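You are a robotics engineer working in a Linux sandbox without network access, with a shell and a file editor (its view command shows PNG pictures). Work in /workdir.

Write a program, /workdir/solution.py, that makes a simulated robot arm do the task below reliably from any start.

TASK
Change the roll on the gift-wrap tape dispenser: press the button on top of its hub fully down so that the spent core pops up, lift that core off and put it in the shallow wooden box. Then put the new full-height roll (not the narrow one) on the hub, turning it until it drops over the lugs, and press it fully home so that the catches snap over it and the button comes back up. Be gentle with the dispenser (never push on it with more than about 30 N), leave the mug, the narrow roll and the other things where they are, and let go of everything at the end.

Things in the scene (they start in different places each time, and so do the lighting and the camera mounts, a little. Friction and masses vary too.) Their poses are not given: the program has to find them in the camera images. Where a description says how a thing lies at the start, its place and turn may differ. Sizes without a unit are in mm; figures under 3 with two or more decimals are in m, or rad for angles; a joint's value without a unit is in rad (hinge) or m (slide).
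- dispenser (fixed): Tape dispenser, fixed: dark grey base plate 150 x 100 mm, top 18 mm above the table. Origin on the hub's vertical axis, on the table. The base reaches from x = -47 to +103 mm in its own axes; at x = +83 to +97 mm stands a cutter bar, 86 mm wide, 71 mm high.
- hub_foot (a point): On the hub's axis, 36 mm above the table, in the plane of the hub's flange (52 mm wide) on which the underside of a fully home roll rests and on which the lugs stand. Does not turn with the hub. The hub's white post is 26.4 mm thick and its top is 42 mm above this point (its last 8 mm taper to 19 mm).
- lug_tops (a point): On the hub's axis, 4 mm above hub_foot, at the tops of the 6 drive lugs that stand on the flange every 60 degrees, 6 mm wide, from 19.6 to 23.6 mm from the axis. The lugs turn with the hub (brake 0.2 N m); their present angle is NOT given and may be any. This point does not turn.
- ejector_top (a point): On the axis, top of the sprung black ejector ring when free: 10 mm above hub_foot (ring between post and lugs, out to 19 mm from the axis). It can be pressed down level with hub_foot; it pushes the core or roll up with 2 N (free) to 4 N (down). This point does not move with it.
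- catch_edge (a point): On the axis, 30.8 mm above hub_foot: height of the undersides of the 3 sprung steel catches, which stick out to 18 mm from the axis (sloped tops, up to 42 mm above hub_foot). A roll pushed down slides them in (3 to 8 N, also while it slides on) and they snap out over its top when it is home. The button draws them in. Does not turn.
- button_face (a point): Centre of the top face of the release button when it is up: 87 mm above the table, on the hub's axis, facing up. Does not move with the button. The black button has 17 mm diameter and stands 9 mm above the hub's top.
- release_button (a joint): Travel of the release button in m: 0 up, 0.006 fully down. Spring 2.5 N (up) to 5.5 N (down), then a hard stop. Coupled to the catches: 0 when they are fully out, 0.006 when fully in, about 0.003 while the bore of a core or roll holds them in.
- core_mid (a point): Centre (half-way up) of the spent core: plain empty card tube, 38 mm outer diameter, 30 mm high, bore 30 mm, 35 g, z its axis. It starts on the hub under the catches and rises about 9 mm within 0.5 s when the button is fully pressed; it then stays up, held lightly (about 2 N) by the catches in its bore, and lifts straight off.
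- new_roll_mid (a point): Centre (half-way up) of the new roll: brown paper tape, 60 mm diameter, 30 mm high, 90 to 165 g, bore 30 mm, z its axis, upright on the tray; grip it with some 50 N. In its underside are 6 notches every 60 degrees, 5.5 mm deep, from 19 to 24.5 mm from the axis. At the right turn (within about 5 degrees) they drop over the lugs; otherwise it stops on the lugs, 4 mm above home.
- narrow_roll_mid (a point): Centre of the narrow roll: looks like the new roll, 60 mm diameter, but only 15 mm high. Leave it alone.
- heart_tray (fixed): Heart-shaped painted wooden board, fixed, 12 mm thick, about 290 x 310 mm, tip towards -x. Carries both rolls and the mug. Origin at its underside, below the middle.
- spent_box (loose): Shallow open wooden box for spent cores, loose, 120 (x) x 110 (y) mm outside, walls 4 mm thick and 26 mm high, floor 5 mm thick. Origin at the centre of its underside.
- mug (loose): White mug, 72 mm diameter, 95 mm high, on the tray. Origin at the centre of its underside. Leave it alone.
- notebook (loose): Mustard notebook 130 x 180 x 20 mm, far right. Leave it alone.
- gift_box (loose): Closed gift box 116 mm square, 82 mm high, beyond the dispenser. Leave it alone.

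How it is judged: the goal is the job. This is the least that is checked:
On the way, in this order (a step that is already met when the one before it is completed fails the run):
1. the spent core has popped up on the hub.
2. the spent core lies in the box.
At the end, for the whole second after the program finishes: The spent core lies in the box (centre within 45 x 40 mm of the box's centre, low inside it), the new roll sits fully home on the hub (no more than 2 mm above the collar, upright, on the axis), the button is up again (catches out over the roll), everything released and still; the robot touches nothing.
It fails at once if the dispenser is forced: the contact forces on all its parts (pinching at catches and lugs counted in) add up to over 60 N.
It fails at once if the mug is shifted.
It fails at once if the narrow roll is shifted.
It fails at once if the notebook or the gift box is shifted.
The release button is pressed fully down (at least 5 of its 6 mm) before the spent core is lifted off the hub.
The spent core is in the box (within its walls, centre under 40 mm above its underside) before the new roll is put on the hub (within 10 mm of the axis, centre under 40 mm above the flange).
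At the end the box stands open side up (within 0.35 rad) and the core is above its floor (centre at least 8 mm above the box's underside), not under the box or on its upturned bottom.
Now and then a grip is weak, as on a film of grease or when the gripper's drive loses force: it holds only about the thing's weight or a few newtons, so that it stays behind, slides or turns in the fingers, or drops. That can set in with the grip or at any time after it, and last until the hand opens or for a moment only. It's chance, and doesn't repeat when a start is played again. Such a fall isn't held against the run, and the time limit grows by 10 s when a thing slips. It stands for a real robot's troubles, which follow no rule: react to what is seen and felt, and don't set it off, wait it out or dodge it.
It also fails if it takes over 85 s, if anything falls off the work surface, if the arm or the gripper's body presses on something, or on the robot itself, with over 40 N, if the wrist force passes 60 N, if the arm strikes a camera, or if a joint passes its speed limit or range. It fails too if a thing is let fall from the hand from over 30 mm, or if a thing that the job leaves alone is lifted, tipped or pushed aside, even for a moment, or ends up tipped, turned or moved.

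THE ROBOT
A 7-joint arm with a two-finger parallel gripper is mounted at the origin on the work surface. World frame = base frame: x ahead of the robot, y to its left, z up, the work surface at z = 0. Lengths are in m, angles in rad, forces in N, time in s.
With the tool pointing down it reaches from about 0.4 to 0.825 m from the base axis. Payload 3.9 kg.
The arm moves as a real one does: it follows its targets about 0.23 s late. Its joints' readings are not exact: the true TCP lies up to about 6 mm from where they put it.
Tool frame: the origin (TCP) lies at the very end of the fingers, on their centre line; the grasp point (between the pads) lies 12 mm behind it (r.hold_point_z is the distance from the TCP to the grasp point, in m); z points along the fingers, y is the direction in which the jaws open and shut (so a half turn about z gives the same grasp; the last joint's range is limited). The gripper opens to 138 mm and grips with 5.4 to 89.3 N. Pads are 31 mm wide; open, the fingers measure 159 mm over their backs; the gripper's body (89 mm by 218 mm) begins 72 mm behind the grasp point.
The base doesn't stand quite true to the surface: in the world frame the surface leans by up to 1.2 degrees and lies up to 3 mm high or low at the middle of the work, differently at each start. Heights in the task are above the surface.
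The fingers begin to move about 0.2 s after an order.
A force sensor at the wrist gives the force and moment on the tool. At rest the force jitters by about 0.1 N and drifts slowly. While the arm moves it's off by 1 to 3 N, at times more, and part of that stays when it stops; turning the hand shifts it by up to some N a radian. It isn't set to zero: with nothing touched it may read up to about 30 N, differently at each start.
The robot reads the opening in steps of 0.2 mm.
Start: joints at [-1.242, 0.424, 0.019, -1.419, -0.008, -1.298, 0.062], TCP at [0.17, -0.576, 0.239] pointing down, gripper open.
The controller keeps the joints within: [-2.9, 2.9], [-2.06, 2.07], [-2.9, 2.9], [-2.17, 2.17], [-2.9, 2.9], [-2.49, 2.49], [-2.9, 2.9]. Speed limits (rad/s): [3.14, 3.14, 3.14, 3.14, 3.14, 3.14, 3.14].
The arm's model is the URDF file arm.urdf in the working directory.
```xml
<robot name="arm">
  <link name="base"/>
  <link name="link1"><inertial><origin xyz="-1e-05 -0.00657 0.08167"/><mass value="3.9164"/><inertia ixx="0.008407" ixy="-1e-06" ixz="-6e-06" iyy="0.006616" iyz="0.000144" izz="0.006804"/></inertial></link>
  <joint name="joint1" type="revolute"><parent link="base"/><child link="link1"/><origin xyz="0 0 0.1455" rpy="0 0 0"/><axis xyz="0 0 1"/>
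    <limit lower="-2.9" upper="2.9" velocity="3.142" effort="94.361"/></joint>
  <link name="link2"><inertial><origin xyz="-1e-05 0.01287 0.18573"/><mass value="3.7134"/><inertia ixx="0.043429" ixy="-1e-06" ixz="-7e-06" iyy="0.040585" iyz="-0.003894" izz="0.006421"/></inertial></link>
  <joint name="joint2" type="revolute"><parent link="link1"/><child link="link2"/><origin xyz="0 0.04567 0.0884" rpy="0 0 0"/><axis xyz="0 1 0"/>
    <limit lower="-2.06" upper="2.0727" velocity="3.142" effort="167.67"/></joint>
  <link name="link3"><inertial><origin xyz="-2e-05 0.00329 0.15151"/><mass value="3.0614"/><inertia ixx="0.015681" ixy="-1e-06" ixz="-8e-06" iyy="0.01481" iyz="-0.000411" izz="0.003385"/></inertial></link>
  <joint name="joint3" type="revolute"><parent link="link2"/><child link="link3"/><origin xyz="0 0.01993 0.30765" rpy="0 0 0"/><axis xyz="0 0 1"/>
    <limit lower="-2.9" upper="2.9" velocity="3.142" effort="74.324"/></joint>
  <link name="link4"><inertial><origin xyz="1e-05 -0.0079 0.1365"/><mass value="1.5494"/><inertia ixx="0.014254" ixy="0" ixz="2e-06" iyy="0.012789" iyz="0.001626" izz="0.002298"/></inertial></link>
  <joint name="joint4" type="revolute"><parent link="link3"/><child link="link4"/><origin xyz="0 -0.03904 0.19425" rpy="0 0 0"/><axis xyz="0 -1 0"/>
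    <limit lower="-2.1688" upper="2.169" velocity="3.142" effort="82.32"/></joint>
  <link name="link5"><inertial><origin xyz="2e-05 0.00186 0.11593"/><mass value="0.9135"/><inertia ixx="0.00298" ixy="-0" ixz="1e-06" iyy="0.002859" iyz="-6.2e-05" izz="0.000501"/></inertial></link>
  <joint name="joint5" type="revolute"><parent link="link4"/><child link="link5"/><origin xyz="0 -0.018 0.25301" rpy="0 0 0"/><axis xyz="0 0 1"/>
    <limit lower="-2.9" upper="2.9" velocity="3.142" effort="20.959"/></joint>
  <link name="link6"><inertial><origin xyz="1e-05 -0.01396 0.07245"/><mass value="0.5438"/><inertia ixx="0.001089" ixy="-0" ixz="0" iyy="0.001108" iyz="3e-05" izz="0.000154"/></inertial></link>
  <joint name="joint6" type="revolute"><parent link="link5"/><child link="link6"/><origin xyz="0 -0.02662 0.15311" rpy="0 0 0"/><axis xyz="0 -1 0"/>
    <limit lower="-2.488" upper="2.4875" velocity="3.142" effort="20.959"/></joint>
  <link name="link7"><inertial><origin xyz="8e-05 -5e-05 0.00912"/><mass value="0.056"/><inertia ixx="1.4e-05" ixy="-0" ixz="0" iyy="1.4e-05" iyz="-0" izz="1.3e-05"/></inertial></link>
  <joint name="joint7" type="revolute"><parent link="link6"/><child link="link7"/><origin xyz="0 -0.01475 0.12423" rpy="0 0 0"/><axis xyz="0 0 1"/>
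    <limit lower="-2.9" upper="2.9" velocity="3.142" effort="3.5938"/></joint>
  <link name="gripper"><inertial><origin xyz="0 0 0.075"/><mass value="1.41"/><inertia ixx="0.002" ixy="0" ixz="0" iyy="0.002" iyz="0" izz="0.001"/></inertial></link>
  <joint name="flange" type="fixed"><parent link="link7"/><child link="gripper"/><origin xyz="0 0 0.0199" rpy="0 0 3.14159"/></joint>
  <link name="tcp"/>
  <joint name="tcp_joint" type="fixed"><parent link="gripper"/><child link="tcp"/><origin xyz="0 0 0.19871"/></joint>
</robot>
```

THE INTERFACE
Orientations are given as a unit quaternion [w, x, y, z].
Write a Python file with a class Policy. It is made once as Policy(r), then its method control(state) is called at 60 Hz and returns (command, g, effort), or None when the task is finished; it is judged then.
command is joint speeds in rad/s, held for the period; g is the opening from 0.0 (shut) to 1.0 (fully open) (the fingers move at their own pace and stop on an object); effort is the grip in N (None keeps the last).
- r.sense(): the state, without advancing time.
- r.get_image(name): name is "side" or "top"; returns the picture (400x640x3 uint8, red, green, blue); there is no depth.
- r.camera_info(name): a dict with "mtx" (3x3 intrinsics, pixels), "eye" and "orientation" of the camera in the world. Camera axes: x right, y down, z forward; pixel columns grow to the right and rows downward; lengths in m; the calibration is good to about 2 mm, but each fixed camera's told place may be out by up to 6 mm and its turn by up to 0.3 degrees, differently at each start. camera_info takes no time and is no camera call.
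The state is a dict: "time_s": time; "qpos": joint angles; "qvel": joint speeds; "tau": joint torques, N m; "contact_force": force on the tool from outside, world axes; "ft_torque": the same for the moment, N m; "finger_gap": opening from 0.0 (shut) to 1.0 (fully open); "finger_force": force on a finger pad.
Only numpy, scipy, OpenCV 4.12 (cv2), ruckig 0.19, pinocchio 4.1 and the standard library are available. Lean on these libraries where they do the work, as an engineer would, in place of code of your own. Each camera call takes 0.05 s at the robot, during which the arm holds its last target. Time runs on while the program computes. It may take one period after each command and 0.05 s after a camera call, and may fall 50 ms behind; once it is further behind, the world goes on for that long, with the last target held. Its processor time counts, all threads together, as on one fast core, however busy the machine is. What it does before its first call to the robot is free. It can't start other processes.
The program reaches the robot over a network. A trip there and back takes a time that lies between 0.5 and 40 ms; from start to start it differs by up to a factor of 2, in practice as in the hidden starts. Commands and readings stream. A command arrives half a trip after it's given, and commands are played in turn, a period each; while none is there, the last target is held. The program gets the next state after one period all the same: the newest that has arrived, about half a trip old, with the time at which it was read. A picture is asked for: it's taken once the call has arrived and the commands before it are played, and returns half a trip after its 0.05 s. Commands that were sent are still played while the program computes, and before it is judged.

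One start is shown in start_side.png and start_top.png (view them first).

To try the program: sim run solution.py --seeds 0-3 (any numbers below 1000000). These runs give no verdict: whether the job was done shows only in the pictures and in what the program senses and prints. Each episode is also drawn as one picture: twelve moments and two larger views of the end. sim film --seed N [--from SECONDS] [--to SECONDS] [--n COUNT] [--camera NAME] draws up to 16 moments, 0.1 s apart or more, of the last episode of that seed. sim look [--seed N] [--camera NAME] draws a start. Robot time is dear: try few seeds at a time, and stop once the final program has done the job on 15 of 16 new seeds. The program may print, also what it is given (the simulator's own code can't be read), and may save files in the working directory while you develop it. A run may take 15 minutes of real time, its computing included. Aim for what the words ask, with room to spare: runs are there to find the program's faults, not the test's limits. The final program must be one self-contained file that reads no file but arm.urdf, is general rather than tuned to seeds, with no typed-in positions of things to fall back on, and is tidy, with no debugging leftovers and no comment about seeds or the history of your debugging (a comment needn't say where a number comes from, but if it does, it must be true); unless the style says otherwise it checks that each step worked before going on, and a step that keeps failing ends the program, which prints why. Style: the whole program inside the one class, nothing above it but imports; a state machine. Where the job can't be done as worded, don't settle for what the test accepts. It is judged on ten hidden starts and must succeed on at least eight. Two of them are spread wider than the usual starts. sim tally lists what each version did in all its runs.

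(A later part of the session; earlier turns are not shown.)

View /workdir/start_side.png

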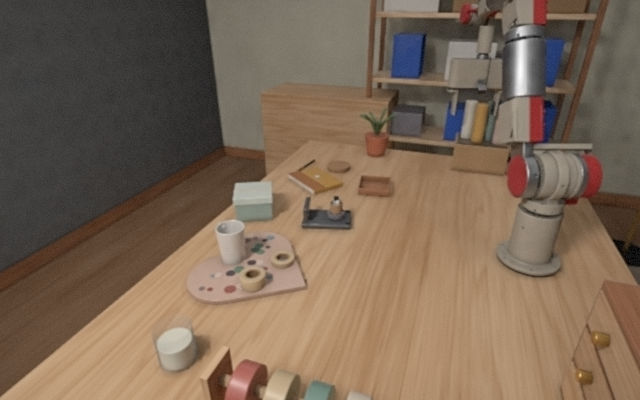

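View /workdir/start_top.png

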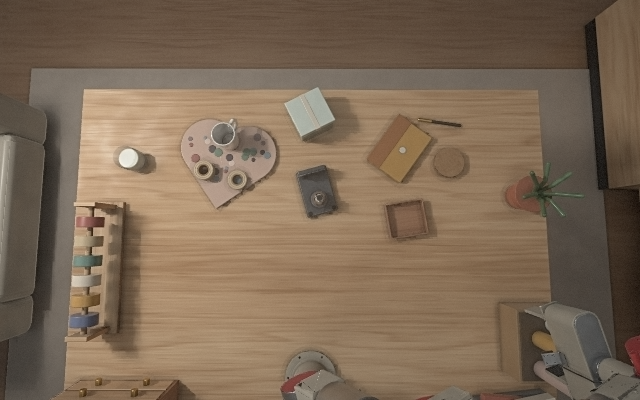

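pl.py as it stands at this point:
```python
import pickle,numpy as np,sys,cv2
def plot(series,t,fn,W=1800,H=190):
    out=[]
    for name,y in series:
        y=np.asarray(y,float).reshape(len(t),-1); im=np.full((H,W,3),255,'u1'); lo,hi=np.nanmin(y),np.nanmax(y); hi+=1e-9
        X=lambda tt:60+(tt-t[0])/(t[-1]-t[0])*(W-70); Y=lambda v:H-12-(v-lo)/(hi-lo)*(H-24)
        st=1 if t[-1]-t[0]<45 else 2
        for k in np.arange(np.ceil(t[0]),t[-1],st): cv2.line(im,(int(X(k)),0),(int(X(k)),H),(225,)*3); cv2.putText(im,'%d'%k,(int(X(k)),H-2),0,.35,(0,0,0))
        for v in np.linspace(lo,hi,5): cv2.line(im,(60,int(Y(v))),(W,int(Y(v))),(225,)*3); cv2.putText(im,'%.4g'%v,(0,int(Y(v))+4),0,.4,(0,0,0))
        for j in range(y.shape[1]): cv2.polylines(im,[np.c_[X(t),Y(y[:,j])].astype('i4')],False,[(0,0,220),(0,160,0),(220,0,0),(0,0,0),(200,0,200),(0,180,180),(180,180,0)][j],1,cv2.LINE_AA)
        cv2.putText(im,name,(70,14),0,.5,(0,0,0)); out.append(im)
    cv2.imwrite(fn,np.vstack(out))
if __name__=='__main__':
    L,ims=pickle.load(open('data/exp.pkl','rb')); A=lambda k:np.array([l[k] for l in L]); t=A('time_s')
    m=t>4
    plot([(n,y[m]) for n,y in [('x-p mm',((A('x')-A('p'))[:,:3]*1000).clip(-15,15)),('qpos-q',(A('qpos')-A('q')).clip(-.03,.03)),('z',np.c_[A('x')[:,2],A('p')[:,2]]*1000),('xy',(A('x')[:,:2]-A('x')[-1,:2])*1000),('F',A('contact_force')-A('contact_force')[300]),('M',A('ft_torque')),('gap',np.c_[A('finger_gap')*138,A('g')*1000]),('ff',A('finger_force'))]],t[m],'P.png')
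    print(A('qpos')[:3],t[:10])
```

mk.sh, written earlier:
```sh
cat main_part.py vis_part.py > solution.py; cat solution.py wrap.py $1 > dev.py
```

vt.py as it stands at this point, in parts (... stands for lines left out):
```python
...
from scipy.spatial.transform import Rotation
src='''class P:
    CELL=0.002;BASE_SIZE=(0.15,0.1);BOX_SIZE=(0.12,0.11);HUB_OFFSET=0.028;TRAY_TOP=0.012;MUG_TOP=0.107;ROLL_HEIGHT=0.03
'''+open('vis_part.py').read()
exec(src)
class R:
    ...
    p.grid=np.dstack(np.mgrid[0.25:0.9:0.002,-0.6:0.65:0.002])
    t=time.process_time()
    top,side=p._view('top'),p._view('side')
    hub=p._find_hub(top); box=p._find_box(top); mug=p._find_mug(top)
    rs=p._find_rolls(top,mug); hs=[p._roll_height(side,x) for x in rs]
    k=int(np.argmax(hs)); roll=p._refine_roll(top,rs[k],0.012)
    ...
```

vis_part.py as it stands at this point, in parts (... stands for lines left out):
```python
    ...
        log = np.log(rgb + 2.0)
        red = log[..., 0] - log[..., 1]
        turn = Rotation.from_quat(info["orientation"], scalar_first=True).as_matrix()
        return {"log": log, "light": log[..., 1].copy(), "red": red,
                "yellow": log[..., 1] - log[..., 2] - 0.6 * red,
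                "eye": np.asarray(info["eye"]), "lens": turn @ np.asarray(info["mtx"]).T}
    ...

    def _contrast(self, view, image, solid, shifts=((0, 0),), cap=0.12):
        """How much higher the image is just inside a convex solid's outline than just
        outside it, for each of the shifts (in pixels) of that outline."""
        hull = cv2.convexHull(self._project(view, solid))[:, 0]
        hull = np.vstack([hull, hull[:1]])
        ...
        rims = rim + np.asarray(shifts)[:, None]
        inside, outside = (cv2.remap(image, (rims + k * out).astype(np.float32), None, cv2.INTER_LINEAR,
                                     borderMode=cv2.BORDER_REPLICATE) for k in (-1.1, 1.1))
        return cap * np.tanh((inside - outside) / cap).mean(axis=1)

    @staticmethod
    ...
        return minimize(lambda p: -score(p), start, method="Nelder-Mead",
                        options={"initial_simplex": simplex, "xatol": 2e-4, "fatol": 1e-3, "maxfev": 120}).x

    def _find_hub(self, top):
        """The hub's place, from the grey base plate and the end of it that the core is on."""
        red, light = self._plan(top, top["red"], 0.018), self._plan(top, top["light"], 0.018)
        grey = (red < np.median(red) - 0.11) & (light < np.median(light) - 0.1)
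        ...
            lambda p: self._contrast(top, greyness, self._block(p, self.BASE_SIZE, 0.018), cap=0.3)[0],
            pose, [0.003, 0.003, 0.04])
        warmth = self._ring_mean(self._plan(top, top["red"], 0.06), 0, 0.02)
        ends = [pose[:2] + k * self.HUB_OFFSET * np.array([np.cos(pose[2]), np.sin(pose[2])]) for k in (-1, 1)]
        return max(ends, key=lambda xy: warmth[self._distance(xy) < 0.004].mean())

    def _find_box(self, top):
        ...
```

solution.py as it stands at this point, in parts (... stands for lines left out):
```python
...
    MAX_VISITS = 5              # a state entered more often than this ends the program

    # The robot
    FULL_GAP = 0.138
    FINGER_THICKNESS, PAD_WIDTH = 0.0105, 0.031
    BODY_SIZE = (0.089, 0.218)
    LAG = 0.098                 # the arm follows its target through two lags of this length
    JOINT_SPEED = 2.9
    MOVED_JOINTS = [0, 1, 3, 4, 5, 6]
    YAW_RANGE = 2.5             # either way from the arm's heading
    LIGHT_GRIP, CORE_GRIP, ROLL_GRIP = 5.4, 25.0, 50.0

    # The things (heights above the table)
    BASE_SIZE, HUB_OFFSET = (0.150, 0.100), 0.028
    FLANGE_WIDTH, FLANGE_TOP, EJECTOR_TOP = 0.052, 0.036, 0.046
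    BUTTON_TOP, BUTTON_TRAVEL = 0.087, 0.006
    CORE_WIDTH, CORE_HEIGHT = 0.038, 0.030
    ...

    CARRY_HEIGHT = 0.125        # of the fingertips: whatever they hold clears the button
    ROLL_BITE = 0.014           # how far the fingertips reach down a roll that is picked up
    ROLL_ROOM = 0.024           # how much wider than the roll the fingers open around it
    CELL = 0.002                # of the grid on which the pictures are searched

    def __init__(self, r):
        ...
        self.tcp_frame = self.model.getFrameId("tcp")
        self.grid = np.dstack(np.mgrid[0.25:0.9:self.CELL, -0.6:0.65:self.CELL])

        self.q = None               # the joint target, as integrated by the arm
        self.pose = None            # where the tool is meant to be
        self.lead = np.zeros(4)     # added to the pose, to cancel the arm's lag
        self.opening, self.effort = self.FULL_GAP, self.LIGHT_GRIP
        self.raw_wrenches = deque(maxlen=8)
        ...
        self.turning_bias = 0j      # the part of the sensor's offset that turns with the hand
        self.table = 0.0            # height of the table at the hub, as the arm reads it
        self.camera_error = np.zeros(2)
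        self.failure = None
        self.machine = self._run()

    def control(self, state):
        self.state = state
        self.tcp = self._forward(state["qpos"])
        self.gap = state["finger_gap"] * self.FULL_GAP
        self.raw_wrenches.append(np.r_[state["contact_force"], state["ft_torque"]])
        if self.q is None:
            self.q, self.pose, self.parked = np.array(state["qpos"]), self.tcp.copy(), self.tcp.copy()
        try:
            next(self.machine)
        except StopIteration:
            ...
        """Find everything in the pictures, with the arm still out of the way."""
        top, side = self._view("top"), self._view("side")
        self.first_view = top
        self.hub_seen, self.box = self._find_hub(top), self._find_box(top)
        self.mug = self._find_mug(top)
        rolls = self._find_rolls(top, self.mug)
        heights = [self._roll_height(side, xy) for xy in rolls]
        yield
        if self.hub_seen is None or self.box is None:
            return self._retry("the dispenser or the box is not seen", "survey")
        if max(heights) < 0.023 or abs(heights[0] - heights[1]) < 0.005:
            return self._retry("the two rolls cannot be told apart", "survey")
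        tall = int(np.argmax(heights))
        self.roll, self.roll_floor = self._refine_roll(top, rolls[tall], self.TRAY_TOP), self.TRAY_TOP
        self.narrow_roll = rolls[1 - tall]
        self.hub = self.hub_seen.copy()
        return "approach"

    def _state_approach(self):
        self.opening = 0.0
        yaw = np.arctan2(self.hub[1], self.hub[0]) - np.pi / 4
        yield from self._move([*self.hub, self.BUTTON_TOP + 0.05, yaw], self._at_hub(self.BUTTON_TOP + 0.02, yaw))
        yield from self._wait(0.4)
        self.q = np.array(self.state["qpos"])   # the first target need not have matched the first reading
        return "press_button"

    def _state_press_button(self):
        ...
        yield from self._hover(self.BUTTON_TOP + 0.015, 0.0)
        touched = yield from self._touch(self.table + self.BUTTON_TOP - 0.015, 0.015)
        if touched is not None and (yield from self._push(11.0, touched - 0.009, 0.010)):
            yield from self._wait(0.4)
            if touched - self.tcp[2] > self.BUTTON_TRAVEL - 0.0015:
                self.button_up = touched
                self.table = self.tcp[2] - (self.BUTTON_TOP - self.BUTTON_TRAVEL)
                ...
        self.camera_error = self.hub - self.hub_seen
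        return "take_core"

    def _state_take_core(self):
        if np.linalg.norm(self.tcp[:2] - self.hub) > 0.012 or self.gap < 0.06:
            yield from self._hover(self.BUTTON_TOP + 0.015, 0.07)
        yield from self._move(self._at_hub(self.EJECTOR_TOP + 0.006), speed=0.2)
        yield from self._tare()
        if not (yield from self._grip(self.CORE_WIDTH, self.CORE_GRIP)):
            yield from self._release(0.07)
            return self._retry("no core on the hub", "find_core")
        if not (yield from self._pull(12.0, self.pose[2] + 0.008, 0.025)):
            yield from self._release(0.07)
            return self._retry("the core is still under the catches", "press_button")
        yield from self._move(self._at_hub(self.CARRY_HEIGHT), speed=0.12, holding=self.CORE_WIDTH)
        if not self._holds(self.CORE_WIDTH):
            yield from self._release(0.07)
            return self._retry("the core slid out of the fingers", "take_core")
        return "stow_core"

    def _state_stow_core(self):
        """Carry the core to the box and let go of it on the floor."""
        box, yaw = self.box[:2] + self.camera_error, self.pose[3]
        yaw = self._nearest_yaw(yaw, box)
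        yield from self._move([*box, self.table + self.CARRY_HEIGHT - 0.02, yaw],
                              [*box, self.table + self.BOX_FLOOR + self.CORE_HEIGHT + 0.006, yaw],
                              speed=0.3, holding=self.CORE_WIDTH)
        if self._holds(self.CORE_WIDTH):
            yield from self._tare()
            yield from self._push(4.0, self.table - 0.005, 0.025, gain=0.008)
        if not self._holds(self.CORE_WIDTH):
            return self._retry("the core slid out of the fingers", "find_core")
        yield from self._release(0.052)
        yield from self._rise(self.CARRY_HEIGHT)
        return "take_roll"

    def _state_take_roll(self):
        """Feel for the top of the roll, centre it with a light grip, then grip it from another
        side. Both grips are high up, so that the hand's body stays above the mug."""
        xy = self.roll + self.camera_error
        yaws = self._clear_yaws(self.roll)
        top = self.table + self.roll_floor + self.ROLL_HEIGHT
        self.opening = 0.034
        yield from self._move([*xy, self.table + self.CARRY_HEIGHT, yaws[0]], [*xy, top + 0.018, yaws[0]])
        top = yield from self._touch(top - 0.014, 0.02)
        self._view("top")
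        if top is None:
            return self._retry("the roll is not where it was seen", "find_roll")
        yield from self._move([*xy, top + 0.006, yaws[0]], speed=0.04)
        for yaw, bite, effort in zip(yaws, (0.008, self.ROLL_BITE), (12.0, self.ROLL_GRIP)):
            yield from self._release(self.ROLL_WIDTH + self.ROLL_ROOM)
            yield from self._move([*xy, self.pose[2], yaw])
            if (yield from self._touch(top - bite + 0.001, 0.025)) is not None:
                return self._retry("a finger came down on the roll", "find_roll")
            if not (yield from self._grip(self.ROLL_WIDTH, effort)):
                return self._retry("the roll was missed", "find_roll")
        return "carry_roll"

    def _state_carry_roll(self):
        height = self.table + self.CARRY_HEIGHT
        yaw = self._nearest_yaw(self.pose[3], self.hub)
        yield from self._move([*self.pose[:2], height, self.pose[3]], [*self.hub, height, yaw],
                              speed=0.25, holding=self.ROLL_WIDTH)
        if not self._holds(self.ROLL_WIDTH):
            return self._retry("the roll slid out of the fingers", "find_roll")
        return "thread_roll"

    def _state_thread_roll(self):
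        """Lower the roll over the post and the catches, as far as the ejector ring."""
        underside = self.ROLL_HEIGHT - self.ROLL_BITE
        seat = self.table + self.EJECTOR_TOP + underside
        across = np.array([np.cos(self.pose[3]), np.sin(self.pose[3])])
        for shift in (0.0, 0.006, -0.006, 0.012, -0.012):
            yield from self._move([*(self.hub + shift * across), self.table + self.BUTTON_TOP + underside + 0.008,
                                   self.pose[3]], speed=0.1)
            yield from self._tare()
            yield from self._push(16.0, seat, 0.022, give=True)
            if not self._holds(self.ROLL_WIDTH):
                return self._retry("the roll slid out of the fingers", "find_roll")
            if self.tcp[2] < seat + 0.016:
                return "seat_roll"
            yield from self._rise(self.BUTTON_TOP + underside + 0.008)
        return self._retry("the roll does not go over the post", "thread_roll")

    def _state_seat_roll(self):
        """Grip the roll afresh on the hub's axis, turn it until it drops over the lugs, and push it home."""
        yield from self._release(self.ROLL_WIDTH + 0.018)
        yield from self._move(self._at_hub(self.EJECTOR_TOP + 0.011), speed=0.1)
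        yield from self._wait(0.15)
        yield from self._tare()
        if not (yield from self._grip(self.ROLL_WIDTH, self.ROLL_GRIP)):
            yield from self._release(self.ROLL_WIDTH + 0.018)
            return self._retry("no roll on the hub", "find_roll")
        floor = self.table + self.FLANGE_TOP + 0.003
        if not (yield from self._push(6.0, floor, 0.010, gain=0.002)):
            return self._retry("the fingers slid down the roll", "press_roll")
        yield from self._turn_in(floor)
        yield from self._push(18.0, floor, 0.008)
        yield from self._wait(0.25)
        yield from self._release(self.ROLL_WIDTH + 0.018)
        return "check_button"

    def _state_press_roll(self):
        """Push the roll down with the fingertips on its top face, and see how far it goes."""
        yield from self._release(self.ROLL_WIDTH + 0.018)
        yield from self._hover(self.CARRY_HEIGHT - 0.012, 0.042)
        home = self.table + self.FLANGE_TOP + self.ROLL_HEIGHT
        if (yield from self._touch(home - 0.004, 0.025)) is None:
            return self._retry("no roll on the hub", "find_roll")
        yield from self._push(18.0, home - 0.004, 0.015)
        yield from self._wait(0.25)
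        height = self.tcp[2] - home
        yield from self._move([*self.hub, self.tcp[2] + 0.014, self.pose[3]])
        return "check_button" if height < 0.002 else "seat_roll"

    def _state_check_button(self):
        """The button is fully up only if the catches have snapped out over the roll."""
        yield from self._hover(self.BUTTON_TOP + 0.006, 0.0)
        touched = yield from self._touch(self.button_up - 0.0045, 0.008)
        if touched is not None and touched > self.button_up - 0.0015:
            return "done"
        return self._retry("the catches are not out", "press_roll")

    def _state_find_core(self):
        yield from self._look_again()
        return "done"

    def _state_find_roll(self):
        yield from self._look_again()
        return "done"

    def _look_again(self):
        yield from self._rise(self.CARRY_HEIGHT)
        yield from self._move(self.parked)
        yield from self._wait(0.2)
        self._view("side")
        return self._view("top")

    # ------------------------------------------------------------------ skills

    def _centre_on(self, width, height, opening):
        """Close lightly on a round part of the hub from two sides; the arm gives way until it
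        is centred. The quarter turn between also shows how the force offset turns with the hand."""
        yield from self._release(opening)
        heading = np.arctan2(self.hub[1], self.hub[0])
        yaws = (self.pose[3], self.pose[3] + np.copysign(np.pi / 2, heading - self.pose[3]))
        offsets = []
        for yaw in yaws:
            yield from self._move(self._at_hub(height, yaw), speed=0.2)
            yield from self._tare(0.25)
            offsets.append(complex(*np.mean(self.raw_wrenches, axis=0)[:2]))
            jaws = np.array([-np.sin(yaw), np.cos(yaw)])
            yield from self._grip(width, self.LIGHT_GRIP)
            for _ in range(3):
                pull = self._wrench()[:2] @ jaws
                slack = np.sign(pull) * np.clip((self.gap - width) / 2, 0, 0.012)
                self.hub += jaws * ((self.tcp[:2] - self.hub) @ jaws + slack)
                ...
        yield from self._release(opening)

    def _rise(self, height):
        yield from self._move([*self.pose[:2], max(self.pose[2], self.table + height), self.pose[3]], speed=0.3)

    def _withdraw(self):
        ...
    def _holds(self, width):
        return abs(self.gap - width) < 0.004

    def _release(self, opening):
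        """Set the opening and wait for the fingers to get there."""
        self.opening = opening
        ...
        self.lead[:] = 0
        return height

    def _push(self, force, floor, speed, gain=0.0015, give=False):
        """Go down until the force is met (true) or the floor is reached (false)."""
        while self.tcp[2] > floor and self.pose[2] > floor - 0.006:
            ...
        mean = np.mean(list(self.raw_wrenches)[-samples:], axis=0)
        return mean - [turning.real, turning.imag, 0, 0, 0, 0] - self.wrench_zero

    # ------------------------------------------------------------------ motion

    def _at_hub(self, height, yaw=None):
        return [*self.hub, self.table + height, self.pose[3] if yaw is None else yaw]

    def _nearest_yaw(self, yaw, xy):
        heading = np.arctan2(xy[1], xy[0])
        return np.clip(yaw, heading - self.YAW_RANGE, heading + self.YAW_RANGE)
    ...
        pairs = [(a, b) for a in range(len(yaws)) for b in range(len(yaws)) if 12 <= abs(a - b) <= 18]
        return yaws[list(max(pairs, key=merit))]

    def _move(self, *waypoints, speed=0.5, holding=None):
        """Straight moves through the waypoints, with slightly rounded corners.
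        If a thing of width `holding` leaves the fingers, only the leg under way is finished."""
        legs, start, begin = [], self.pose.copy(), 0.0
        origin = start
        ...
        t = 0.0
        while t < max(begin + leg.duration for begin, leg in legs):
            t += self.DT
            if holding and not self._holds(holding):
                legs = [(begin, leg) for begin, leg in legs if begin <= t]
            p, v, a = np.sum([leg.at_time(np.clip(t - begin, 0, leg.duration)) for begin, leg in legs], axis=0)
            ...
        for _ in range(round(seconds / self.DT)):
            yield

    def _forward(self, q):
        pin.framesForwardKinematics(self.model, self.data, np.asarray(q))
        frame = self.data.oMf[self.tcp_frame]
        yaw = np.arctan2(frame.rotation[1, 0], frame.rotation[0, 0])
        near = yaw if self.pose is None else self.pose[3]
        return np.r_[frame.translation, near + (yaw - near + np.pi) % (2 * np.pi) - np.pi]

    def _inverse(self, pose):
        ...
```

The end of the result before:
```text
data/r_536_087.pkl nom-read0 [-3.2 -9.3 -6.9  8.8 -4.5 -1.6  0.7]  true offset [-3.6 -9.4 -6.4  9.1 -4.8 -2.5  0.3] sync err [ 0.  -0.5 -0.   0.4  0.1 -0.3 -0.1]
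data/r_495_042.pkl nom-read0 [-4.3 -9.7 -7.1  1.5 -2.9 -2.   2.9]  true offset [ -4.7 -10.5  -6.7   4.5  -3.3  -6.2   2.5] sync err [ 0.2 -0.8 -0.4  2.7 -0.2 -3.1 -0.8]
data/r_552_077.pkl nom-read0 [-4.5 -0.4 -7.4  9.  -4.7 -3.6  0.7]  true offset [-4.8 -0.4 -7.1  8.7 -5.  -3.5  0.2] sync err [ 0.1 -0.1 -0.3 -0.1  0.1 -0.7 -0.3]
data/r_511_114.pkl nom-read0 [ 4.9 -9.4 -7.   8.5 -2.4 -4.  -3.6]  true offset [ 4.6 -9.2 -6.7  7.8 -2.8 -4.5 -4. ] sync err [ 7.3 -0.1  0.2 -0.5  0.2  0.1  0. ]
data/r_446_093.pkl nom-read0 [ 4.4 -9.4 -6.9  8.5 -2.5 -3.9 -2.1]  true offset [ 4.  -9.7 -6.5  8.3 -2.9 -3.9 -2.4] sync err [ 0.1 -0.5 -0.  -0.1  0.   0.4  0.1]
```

```bash
cd /workdir; cat > p6.py <<'E'
from pl import *
rows=[]
for k in ('446_093','552_077','511_114'):
    L,IM,V=pickle.load(open('data/r_%s.pkl'%k,'rb')); T=[i[2].astype('f4') for i in IM if i[1]=='top']; S=[i[2].astype('f4') for i in IM if i[1]=='side']
    a=(T[0]+T[1])/2;b=(T[-1]+T[-2])/2;c=(T[2]+T[3])/2
    D=lambda a,b:128+300*np.log((b+2)/(a+2))
    cr=lambda i:cv2.resize(i[120:270,170:490,::-1],None,fx=2,fy=2,interpolation=cv2.INTER_CUBIC)
    rows.append(np.hstack([cr(b),cr(D(a,b)),cr(D(a,c))]))
    rows.append(np.hstack([cr(S[-1][20:]),cr(D(S[0],S[-1])[20:]),cr(c)]))
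cv2.imwrite('T.png',np.vstack(rows).clip(0,255).astype('u1'))
E
python3 p6.py
```

View /workdir/T.png

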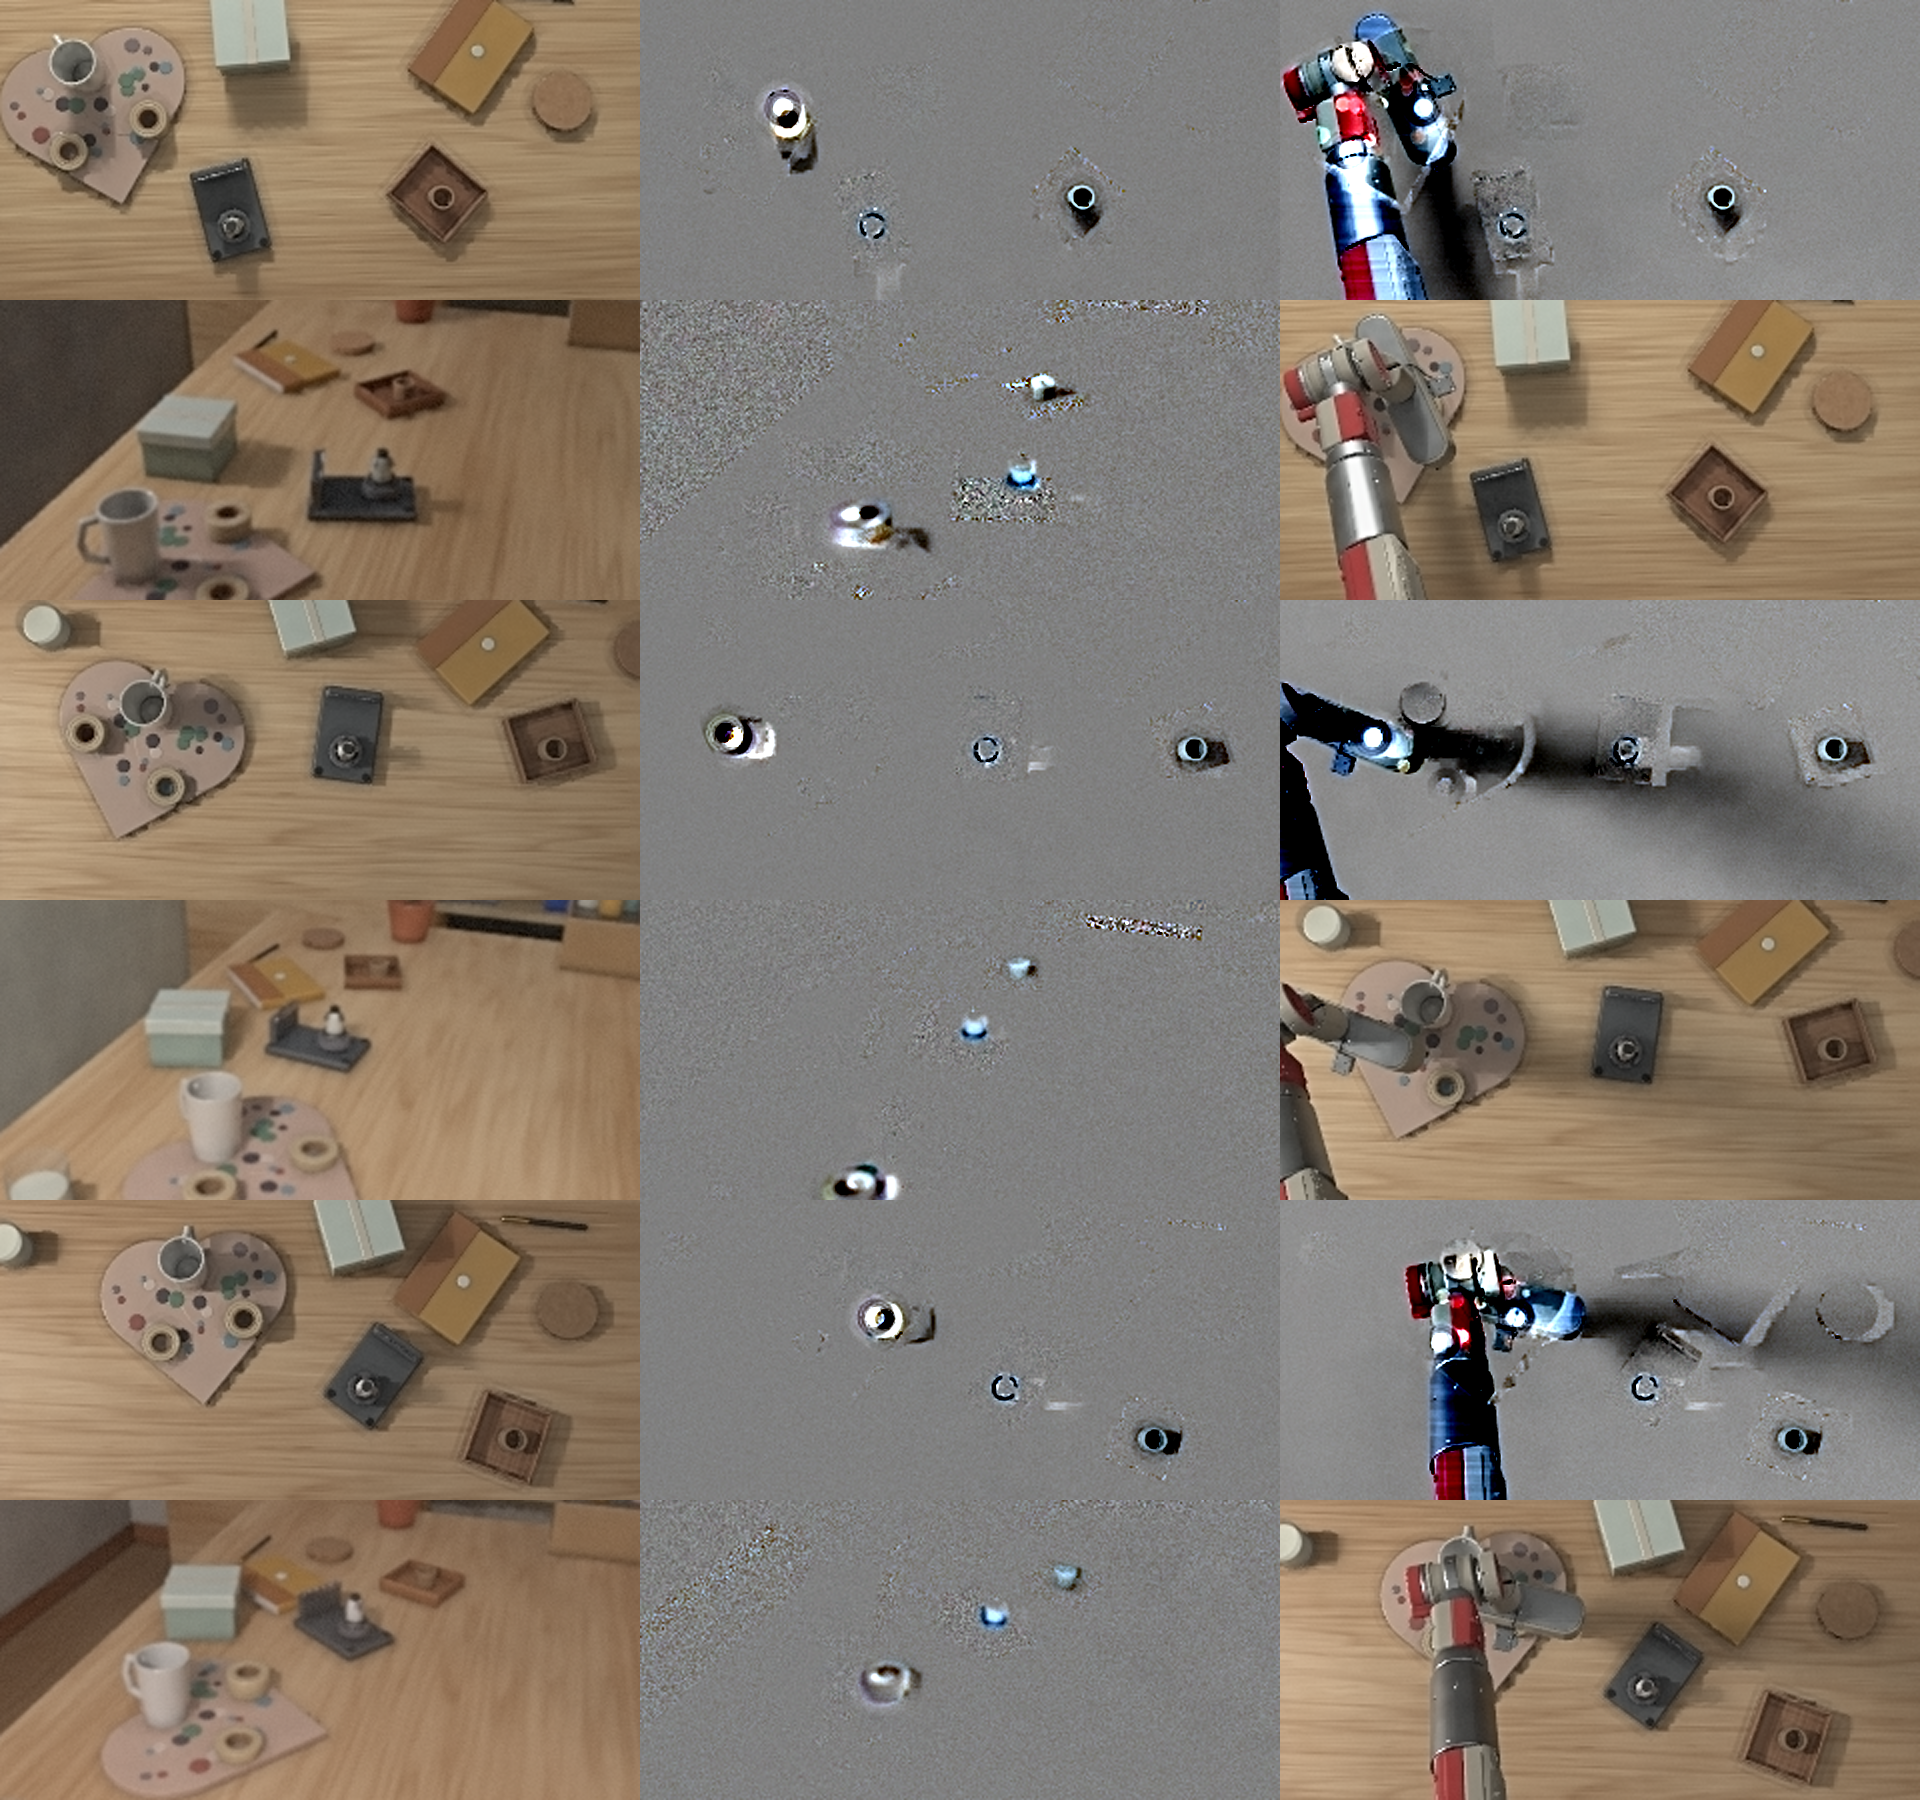

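```bash
cd /workdir; python3 - <<'E'
s=open('main_part.py').read()
def rep(a,b,new):
    global s
    i=s.index(a); j=s.index(b,i); s=s[:i]+new+s[j:]
def sub(a,b):
    global s
    assert a in s,a
    s=s.replace(a,b)
sub('''    FULL_GAP = 0.138
''','''    START_JOINTS = (-1.242, 0.424, 0.019, -1.419, -0.008, -1.298, 0.062)
    FULL_GAP = 0.138
''')
sub('''    BODY_SIZE = (0.089, 0.218)
''','''    BODY_SIZE, BODY_OFFSET = (0.089, 0.218), -0.016     # a connector sticks out on the tool's -x side
    SENSOR_HEIGHT = 0.21        # above the fingertips
''')
sub("5.4, 25.0, 50.0","5.4, 20.0, 50.0")
sub('''        self.q = None               # the joint target, as integrated by the arm
        self.pose = None            # where the tool is meant to be
''','''        self.q = np.array(self.START_JOINTS)        # the joint target, as the arm integrates it
        self.parked = self._forward(self.q, 0.0)
        self.pose = self.parked.copy()              # where the tool is meant to be
''')
sub('''        if self.q is None:
            self.q, self.pose, self.parked = np.array(state["qpos"]), self.tcp.copy(), self.tcp.copy()
''','')
sub('self._forward(state["qpos"])','self._forward(state["qpos"], self.pose[3])')
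sub('def _forward(self, q):','def _forward(self, q, near):\n        """The pose for these joints, with the yaw taken within half a turn of `near`."""')
sub('        near = yaw if self.pose is None else self.pose[3]\n','')
sub('''        yield from self._wait(0.4)
        self.q = np.array(self.state["qpos"])   # the first target need not have matched the first reading
''','')
sub("self._at_hub(self.BUTTON_TOP + 0.02, yaw))","self._at_hub(self.BUTTON_TOP + 0.016, yaw))")
sub("self.hub_seen, self.box = self._find_hub(top), self._find_box(top)","dispenser, self.box = self._find_dispenser(top), self._find_box(top)")
sub("if self.hub_seen is None or","if dispenser is None or")
sub("        self.hub = self.hub_seen.copy()\n","        self.hub_seen, self.dispenser_yaw = dispenser\n        self.hub = self.hub_seen.copy()\n")
rep('    def _state_take_core','    def _state_thread_roll','''    def _state_take_core(self):
        """Lift the popped-up core straight off the hub. The open fingers are over or around it."""
        yield from self._move(self._at_hub(self.EJECTOR_TOP + 0.006), speed=0.1)
        yield from self._tare()
        if not (yield from self._grip(self.CORE_WIDTH, self.CORE_GRIP)):
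            return self._retry("no core on the hub", "find_core")
        if not (yield from self._pull(12.0, self.tcp[2] + 0.008, 0.025)):
            yield from self._release(self.CORE_OPENING)
            return self._retry("the core is still under the catches", "press_button")
        yield from self._move(self._at_hub(self.CARRY_HEIGHT), speed=0.12)
        yield from self._wait(0.1)
        if not self._holding():
            return self._retry("the core slid out of the fingers", "find_core")
        return "stow_core"

    def _state_stow_core(self):
        """Carry the core to the box and let go of it on the floor."""
        box = self.box[:2] + self.camera_error
        yaw = self._reachable_yaw(self.pose[3], box)
        yield from self._move([*box, self.table + self.CARRY_HEIGHT - 0.02, yaw],
                              [*box, self.table + self.BOX_FLOOR + self.CORE_HEIGHT + 0.006, yaw],
                              speed=0.3, carrying=True)
        if self._holding():
            yield from self._tare()
            yield from self._push(3.0, self.table - 0.008, 0.022, gain=0.01)
        if not self._holding():
            return self._retry("the core slid out of the fingers", "find_core")
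        yield from self._release(self.gap + 0.014)
        yield from self._lift_off()
        yield from self._rise(self.CARRY_HEIGHT)
        return "check_core"

    def _state_check_core(self):
        """From above the new roll, where the arm does not hide the box, see that the core is in it."""
        self.opening = self.ROLL_FEELER
        yield from self._move([*(self.roll + self.camera_error), self.table + self.CARRY_HEIGHT + 0.01,
                               self._roll_yaws()[0]])
        core = self._find_core(self._view("top"), self._distance(self.box) < 0.07)
        if core is None or not self._in_box(core[0]):
            return self._retry("the core is not seen in the box", "find_core")
        return "take_roll"

    def _state_find_core(self):
        top = yield from self._look_again()
        box = self._find_box(top)
        self.box = self.box if box is None else box
        self.core = self._find_core(top, self._distance(self.hub_seen) > 0.03)
        if self.core is None:
            return "reseat_core"
        return "take_roll" if self._in_box(self.core[0]) else "pick_up_core"

    def _state_reseat_core(self):
        """The core is still on the hub, at some height: slide it down to the ejector ring."""
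        yield from self._move(self._at_hub(self.CARRY_HEIGHT, np.arctan2(self.hub[1], self.hub[0])))
        yield from self._hover(self.BUTTON_TOP + 0.025, self.CORE_WIDTH - 0.009)
        yield from self._tare()
        yield from self._push(10.0, self.table + self.EJECTOR_TOP + self.CORE_HEIGHT + 0.002, 0.022, gain=0.004)
        yield from self._lift_off()
        yield from self._release(self.CORE_OPENING)
        return "take_core"

    def _state_pick_up_core(self):
        """Pick up a fallen core, standing or lying."""
        seen, axis = self.core
        xy = seen + self.camera_error
        heading = np.arctan2(xy[1], xy[0])
        yaws = heading + np.radians(np.arange(-90, 91, 5))
        merit = np.minimum(self._room(seen, yaws, self._fingers(self.CORE_OPENING), self._tall_things()), 0.012)
        if axis is not None:
            merit = merit + 0.004 * np.cos(4 * (yaws - axis)) + 0.001 * np.cos(2 * (yaws - axis))
        yaw = yaws[np.argmax(merit - 0.0005 * np.abs(yaws - heading))]
        floor = self._floor_at(seen)
        self.opening = self.CORE_OPENING
        yield from self._move([*xy, self.table + self.CARRY_HEIGHT, yaw], [*xy, self.table + floor + 0.052, yaw])
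        if (yield from self._touch(self.table + floor + 0.011, 0.025)) is not None:
            yield from self._lift_off(0.001)
        if not (yield from self._grip(self.CORE_HEIGHT - 0.002, self.CORE_GRIP, spread=0.02)):
            return self._retry("the fallen core was missed", "find_core")
        yield from self._rise(self.CARRY_HEIGHT + 0.005)
        return "stow_core" if self._holding() else self._retry("the core slid out of the fingers", "find_core")

    def _state_take_roll(self):
        """Feel for the top of the roll, centre it with a light grip, then grip it from another
        side. Both grips are high up, so that the hand's body stays above the mug."""
        xy = self.roll + self.camera_error
        yaws = self._roll_yaws()
        top = self.table + self._floor_at(self.roll) + self.ROLL_HEIGHT
        self.opening = self.ROLL_FEELER
        yield from self._move([*xy, self.table + self.CARRY_HEIGHT + 0.01, yaws[0]], [*xy, top + 0.018, yaws[0]])
        top = yield from self._touch(top - self.roll_depth, 0.018)
        if top is None:
            return self._retry("the roll is not where it was seen", "find_roll")
        yield from self._lift_off()
        for yaw, bite, effort in zip(yaws, (0.008, self.ROLL_BITE), (12.0, self.ROLL_GRIP)):
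            yield from self._release(self.ROLL_OPENING)
            yield from self._move([*xy, self.pose[2], yaw])
            jaws = np.array([-np.sin(yaw), np.cos(yaw)])
            for _ in range(3):
                if (yield from self._touch(top - bite + 0.001, 0.022)) is None:
                    break
                yield from self._wait(0.1)
                xy = xy + 0.008 * jaws * self._touching_side(jaws)
                yield from self._lift_off()
                yield from self._move([*xy, self.pose[2], yaw])
            else:
                return self._retry("the fingers do not go down beside the roll", "find_roll")
            if not (yield from self._grip(self.ROLL_WIDTH, effort)):
                return self._retry("the roll was missed", "find_roll")
        return "carry_roll"

    def _state_carry_roll(self):
        height = self.table + self.CARRY_HEIGHT
        start, yaw = self.pose.copy(), self._reachable_yaw(self.pose[3], self.hub)
        yield from self._pull(15.0, self.tcp[2] + 0.004, 0.03)
        route = [[*xy, height, yaw] for xy in self._route(start[:2], self.hub)]
        yield from self._move([*start[:2], height, start[3]], *route, speed=0.25, carrying=True)
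        if not self._holding():
            return self._retry("the roll slid out of the fingers", "find_roll")
        return "thread_roll"

    def _state_find_roll(self):
        top = yield from self._look_again()
        xy = self._find_fallen_roll(top)
        if xy is None:
            return self._retry("no upright roll is seen", "find_roll")
        if np.linalg.norm(xy - self.hub_seen) < 0.02:
            yield from self._move(self._at_hub(self.CARRY_HEIGHT + 0.01, np.arctan2(self.hub[1], self.hub[0])))
            return "press_roll"
        self.roll, self.roll_depth = xy, 0.026
        return "take_roll"

''')
sub("self.roll, self.roll_floor = self._refine_roll(top, rolls[tall], self.TRAY_TOP), self.TRAY_TOP","self.roll = self._refine_roll(top, rolls[tall], self.TRAY_TOP)")
sub("        self.failure = None\n","        self.roll_depth = 0.014     # how far below its expected place the roll's top is felt for\n        self.failure = None\n")
rep('    def _state_find_core(self):\n        yield from self._look_again()','    # ------------------------------------------------------------------ skills','')
sub("not self._holds(self.ROLL_WIDTH)","not self._holding()")
sub("    ROLL_ROOM = 0.024           # how much wider than the roll the fingers open around it\n","    ROLL_FEELER = 0.034         # the opening that puts the fingertips on a roll's top face\n    ROLL_OPENING, CORE_OPENING = 0.084, 0.070\n")
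sub("self.ROLL_WIDTH + 0.018","self.ROLL_OPENING")
sub("        yield from self._move([*self.hub, self.tcp[2] + 0.014, self.pose[3]])\n","        yield from self._lift_off(0.007)\n")
rep('    def _grip','    def _release','''    def _look_again(self):
        """Take the arm back out of the picture, as it was for the first one."""
        if self._holding() or self.pose[2] < self.table + self.BUTTON_TOP:
            yield from self._release(max(self.gap + 0.012, self.opening))
        yield from self._rise(self.CARRY_HEIGHT + 0.02)
        yield from self._move(self.parked)
        return self._view("top")

    def _grip(self, width, effort, spread=0.0):
        """Close on a thing; true if it is `width` wide, or up to `spread` wider. The fingers are
        sent only a little further, so that they cannot pinch the hub if the thing slips out."""
        self.opening, self.effort = width - 0.009, effort
        yield from self._wait(0.25)
        for _ in range(45):
            if self.state["finger_force"] > 0.7 * effort or self.gap < self.opening + 0.001:
                break
            yield
        yield from self._wait(0.15)
        return self._holding() and self.gap < width + spread + 0.004

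    def _holding(self):
        return self.gap > self.opening + 0.004

''')
sub('''    def _push(self''','''    def _touching_side(self, jaws):
        """+1 or -1: the finger, along the direction `jaws`, that has come down on something."""
        wrench = self._wrench()
        moment = wrench[3:] + np.cross([0, 0, self.SENSOR_HEIGHT], wrench[:3])
        return np.sign(moment[0] * jaws[1] - moment[1] * jaws[0])

    def _lift_off(self, distance=0.003):
        """Go up until the arm has really moved: its joints stick for a while when they reverse."""
        ceiling, limit = self.tcp[2] + distance, self.pose[2] + distance + 0.03
        while self.tcp[2] < ceiling and self.pose[2] < limit:
            yield from self._drift([0, 0, 0.03, 0])
        self.pose[2], self.lead[:] = ceiling + 0.003, 0

    def _push(self''')
rep('    def _nearest_yaw','    def _move','''    def _reachable_yaw(self, yaw, xy):
        heading = np.arctan2(xy[1], xy[0])
        return np.clip(yaw, heading - self.YAW_RANGE, heading + self.YAW_RANGE)

''')
sub('''    # ------------------------------------------------------------------ motion
''','''    # ------------------------------------------------------------------ geometry, in places as seen

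    @staticmethod
    def _local(xy, origin, yaw):
        z = complex(*(xy - origin[:2])) * np.exp(-1j * yaw)
        return np.array([z.real, z.imag]).T

    def _in_box(self, xy):
        return np.all(np.abs(self._local(xy, self.box, self.box[2])) < np.array(self.BOX_SIZE) / 2 - 0.012)

    def _floor_at(self, xy):
        """Height of what a thing at xy stands on."""
        on_base = np.abs(self._local(xy, self.hub_seen, self.dispenser_yaw) - [self.HUB_OFFSET, 0])
        if np.all(on_base < np.array(self.BASE_SIZE) / 2):
            return self.BASE_TOP
        return self.TRAY_TOP if np.linalg.norm(xy - self.mug) < 0.2 else 0.0

    def _tall_things(self):
        """Discs (centre, radius) that cover what the fingers could meet beside a thing."""
        def along(origin, yaw, a, b):
            points = (np.linspace(a, b, 12) * np.exp(1j * yaw))
            return [(origin[:2] + [z.real, z.imag], 0.007) for z in points]

        discs = [(self.mug, self.MUG_RADIUS), (self.narrow_roll, self.ROLL_WIDTH / 2),
                 (self.hub_seen, self.FLANGE_WIDTH / 2)]
        discs += along(self.hub_seen, self.dispenser_yaw, self.CUTTER_END, self.CUTTER_END.conjugate())
        corner = complex(*self.BOX_SIZE) / 2
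        corners = [corner, -corner.conjugate(), -corner, corner.conjugate(), corner]
        for a, b in zip(corners, corners[1:]):
            discs += along(self.box, self.box[2], a, b)
        return discs

    def _fingers(self, opening):
        return self.PAD_WIDTH, opening + 2 * self.FINGER_THICKNESS

    def _room(self, xy, yaws, size, discs, offset=0.0):
        """For each yaw, the gap between the discs and a rectangle that turns with the tool at xy."""
        gaps = []
        for centre, radius in discs:
            outside = np.abs(self._local(centre, xy, yaws) - [offset, 0]) - np.array(size) / 2
            gaps.append(np.linalg.norm(np.maximum(outside, 0), axis=1) - radius)
        return np.min(gaps, axis=0)

    def _roll_yaws(self):
        """Two yaws at least 60 degrees apart for gripping the roll, with the fingers clear of tall things
        all the way between them and, at the second, of the narrow roll; the body clear of the mug too."""
        yaws = np.arctan2(self.roll[1], self.roll[0]) + np.radians(np.arange(-130, 131, 5))
        fingers = self._fingers(self.ROLL_OPENING)
        mug, narrow_roll, *others = self._tall_things()
        tall = np.minimum(self._room(self.roll, yaws, fingers, [mug, *others]), 0.025)
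        narrow = np.minimum(self._room(self.roll, yaws, fingers, [narrow_roll]), 0.02)
        body = np.minimum(self._room(self.roll, yaws, self.BODY_SIZE, [mug], self.BODY_OFFSET), 0.015)

        def merit(pair):
            low, high = sorted(pair)
            return (3 * tall[low:high + 1].min() + narrow[pair[1]] + 0.3 * narrow[pair[0]] + body[pair[1]]
                    + 0.0005 * (high - low) - 0.002 * abs(yaws[pair[0]] - self.pose[3]))

        pairs = [(a, b) for a in range(len(yaws)) for b in range(len(yaws)) if 12 <= abs(a - b) <= 18]
        return yaws[list(max(pairs, key=merit))]

    def _route(self, start, goal):
        """Waypoints to the goal that carry the roll past the mug and the narrow roll, not over them."""
        middle = (start + goal) / 2
        vias = np.vstack([middle, middle + np.mgrid[-0.2:0.21:0.02, -0.2:0.21:0.02].reshape(2, -1).T])
        share = np.linspace(0, 1, 20)[:, None, None]
        paths = np.vstack([start + share * (vias - start), vias + share * (goal - vias)])
        cost = np.linalg.norm(vias - start, axis=1) + np.linalg.norm(vias - goal, axis=1)
        cost[1:] += 0.01
        for centre, berth in ((self.mug + self.camera_error, 0.11), (self.narrow_roll + self.camera_error, 0.085),
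                              (np.zeros(2), 0.39)):
            berth = min(berth, np.linalg.norm(start - centre), np.linalg.norm(goal - centre))
            cost += 10 * np.maximum(berth - np.linalg.norm(paths - centre, axis=2).min(axis=0), 0)
        best = np.argmin(cost)
        return [vias[best], goal] if best else [goal]

    # ------------------------------------------------------------------ motion
''')
sub("holding=None):","carrying=False):")
sub("If a thing of width `holding` leaves the fingers, only","If a carried thing leaves the fingers, only")
sub("if holding and not self._holds(holding):","if carrying and not self._holding():")
sub("    BASE_SIZE, HUB_OFFSET = (0.150, 0.100), 0.028\n","    BASE_SIZE, BASE_TOP, HUB_OFFSET = (0.150, 0.100), 0.018, 0.028\n    CUTTER_END = 0.090 + 0.043j     # from the hub, in the dispenser's axes\n")
sub("        yield from self._move([*self.pose[:2], max(self.pose[2], self.table + height), self.pose[3]], speed=0.3)","        yield from self._move([*self.pose[:2], max(self.pose[2], self.table + height), self.pose[3]], speed=0.25)")
open('main_part.py','w').write(s)

s=open('vis_part.py').read()
sub('''    def _find_hub(self, top):
        """The hub's place, from''','''    def _find_dispenser(self, top):
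        """The hub's place and the dispenser's yaw, from''')
sub('''        ends = [pose[:2] + k * self.HUB_OFFSET * np.array([np.cos(pose[2]), np.sin(pose[2])]) for k in (-1, 1)]
        return max(ends, key=lambda xy: warmth[self._distance(xy) < 0.004].mean())''','''        ends = [(pose[:2] - self.HUB_OFFSET * np.array([np.cos(yaw), np.sin(yaw)]), yaw)
                for yaw in (pose[2], pose[2] + np.pi)]
        return max(ends, key=lambda end: warmth[self._distance(end[0]) < 0.004].mean())''')
sub('return {"log": log, ','return {"rgb": rgb, ')
sub('''        return cap * np.tanh((inside - outside) / cap).mean(axis=1)''','''        step = inside - outside if image.ndim == 2 else np.linalg.norm(inside - outside, axis=2)
        return cap * np.tanh(step / cap).mean(axis=1)''')
sub('''outside it, for each of the shifts (in pixels) of that outline."""''','''outside it (of a colour image: how different), for each shift of that outline in pixels."""''')
s+='''
    def _change(self, top):
        """The change in log colour since the first picture, and its edge strength on the grid."""
        change = np.log((top["rgb"] + 25) / (self.first_view["rgb"] + 25))
        detail = cv2.GaussianBlur(change, (0, 0), 0.7) - cv2.GaussianBlur(change, (0, 0), 2.0)
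        return change, self._plan(top, np.linalg.norm(detail, axis=2), 0.025)

    def _find_core(self, top, allowed):
        """(place, yaw of its axis or None if it stands) of the core off the hub, or None."""
        change, edges = self._change(top)
        edges[self._distance(self.hub_seen) < 0.028] = 0
        xy, strength = self._peak(self._ring_mean(edges, 0, 0.024), allowed)
        floor = self._floor_at(xy)
        shifts = np.mgrid[-6:6.1:0.5, -6:6.1:0.5].reshape(2, -1).T
        radius, top_z = self.CORE_WIDTH / 2, floor + self.CORE_HEIGHT
        scores = {None: 0.5 * (self._contrast(top, change, self._cylinder(xy, radius, floor, top_z), shifts, 0.3)
                               + self._contrast(top, change, self._cylinder(xy, 0.015, top_z, top_z), shifts, 0.3))}
        lying = self._cylinder((0, 0), radius, -self.CORE_HEIGHT / 2, self.CORE_HEIGHT / 2)[:, ::-1]
        for axis in np.radians(np.arange(0, 180, 15)):
            solid = Rotation.from_euler("z", axis).apply(lying) + [*xy, floor + radius]
            scores[axis] = self._contrast(top, change, solid, shifts, 0.3)
        axis = max(scores, key=lambda k: scores[k].max())
        print('core', xy, strength, axis, scores[axis].max(), scores[None].max())
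        if strength < 0.03 or scores[axis].max() < 0.1:
            return None
        pixel = self._project(top, np.r_[xy, floor + radius]) + shifts[np.argmax(scores[axis])]
        ray = np.r_[pixel, 1] @ np.linalg.inv(top["lens"])
        return (top["eye"] + ray * (floor + radius - top["eye"][2]) / ray[2])[:2], axis

    def _find_fallen_roll(self, top):
        """The new roll's place after it has left the fingers, or None."""
        changed = self._ring_mean(self._change(top)[1], 0, 0.03) > 0.02
        allowed = ((changed | (self._distance(self.roll) < 0.02))
                   & (self._distance(self.narrow_roll) > 0.04) & (self._distance(self.box) > 0.06))
        xy, score = self._peak(self._ring_score(top, self.TRAY_TOP + self.ROLL_HEIGHT, self.mug), allowed)
        print('roll', xy, score)
        return self._refine_roll(top, xy, self._floor_at(xy)) if score > 0.3 else None
'''
open('vis_part.py','w').write(s)
v=open('vt.py').read().replace("p._find_hub(top)","p._find_dispenser(top)[0]"); open('vt.py','w').write(v)
E
sh mk.sh; sim run dev.py --seeds 3-6
```

```text
seed 3: ran (47.33 s, 0.52 s of it while the program computed)
  peaks (forces smoothed over 0.04 s; joint_speed as a share of its limit): {'wrist_N': 19.2, 'joint_speed': 0.55}
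  printed:
    core [ 0.558 -0.414] 0.16219632 None 0.24941814 0.24941814
    552_077 survey@0.0 approach@0.6 press_button@2.7 feel_hub@5.8 take_core@12.4 stow_core@15.1 check_core@20.9 take_roll@23.0 carry_roll@30.6 thread_roll@34.4 seat_roll@37.8 check_button@42.6 cam err [-8.9  0.3] table -7.0
seed 4: ran (42.34 s, 0.35 s of it while the program computed)
  peaks (forces smoothed over 0.04 s; joint_speed as a share of its limit): {'wrist_N': 18.09, 'joint_speed': 0.56}
  printed:
    core [ 0.432 -0.36 ] 0.18486384 None 0.24473011 0.24473011
    511_114 survey@0.0 approach@0.5 press_button@2.4 feel_hub@5.1 take_core@11.0 stow_core@13.7 check_core@19.0 take_roll@20.6 carry_roll@28.0 thread_roll@30.3 seat_roll@33.2 check_button@37.7 cam err [-0.1 -2.6] table 0.4
seed 5: ran (68.27 s, 0.51 s of it while the program computed)
  peaks (forces smoothed over 0.04 s; joint_speed as a share of its limit): {'wrist_N': 19.3, 'joint_speed': 0.55}
  printed:
    15.1 s: the core slid out of the fingers; next: find_core
    core [ 0.428 -0.008] 0.019882575 0.0 0.07046856 0.05901639
    core [ 0.49  -0.378] 0.23412694 None 0.26736432 0.26736432
    52.5 s: the fingers slid down the roll; next: press_roll
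    494_057 survey@0.0 approach@0.5 press_button@2.9 feel_hub@5.5 take_core@12.4 find_core@15.1 reseat_core@17.5 take_core@22.8 stow_core@25.5 check_core@32.1 take_roll@34.4 carry_roll@42.0 thread_roll@45.7 seat_roll@49.1 press_roll@52.5 seat_roll@57.1 check_button@63.6 cam err [-6.3 -0.6] table -3.2
seed 6: ran (43.79 s, 0.39 s of it while the program computed)
  peaks (forces smoothed over 0.04 s; joint_speed as a share of its limit): {'wrist_N': 18.24, 'joint_speed': 0.55}
  printed:
    core [ 0.42 -0.27] 0.1554327 None 0.23883049 0.23883049
    584_045 survey@0.0 approach@0.5 press_button@2.8 feel_hub@5.5 take_core@11.4 stow_core@14.3 check_core@19.6 take_roll@21.4 carry_roll@28.4 thread_roll@31.6 seat_roll@34.6 check_button@39.1 cam err [ 2.2 -2.5] table -1.6
seed 3 drawn, picture: /workdir/pics/film_26_3.png
seed 4 drawn, picture: /workdir/pics/film_26_4.png
seed 5 drawn, picture: /workdir/pics/film_26_5.png
seed 6 drawn, picture: /workdir/pics/film_26_6.png
4 run
```

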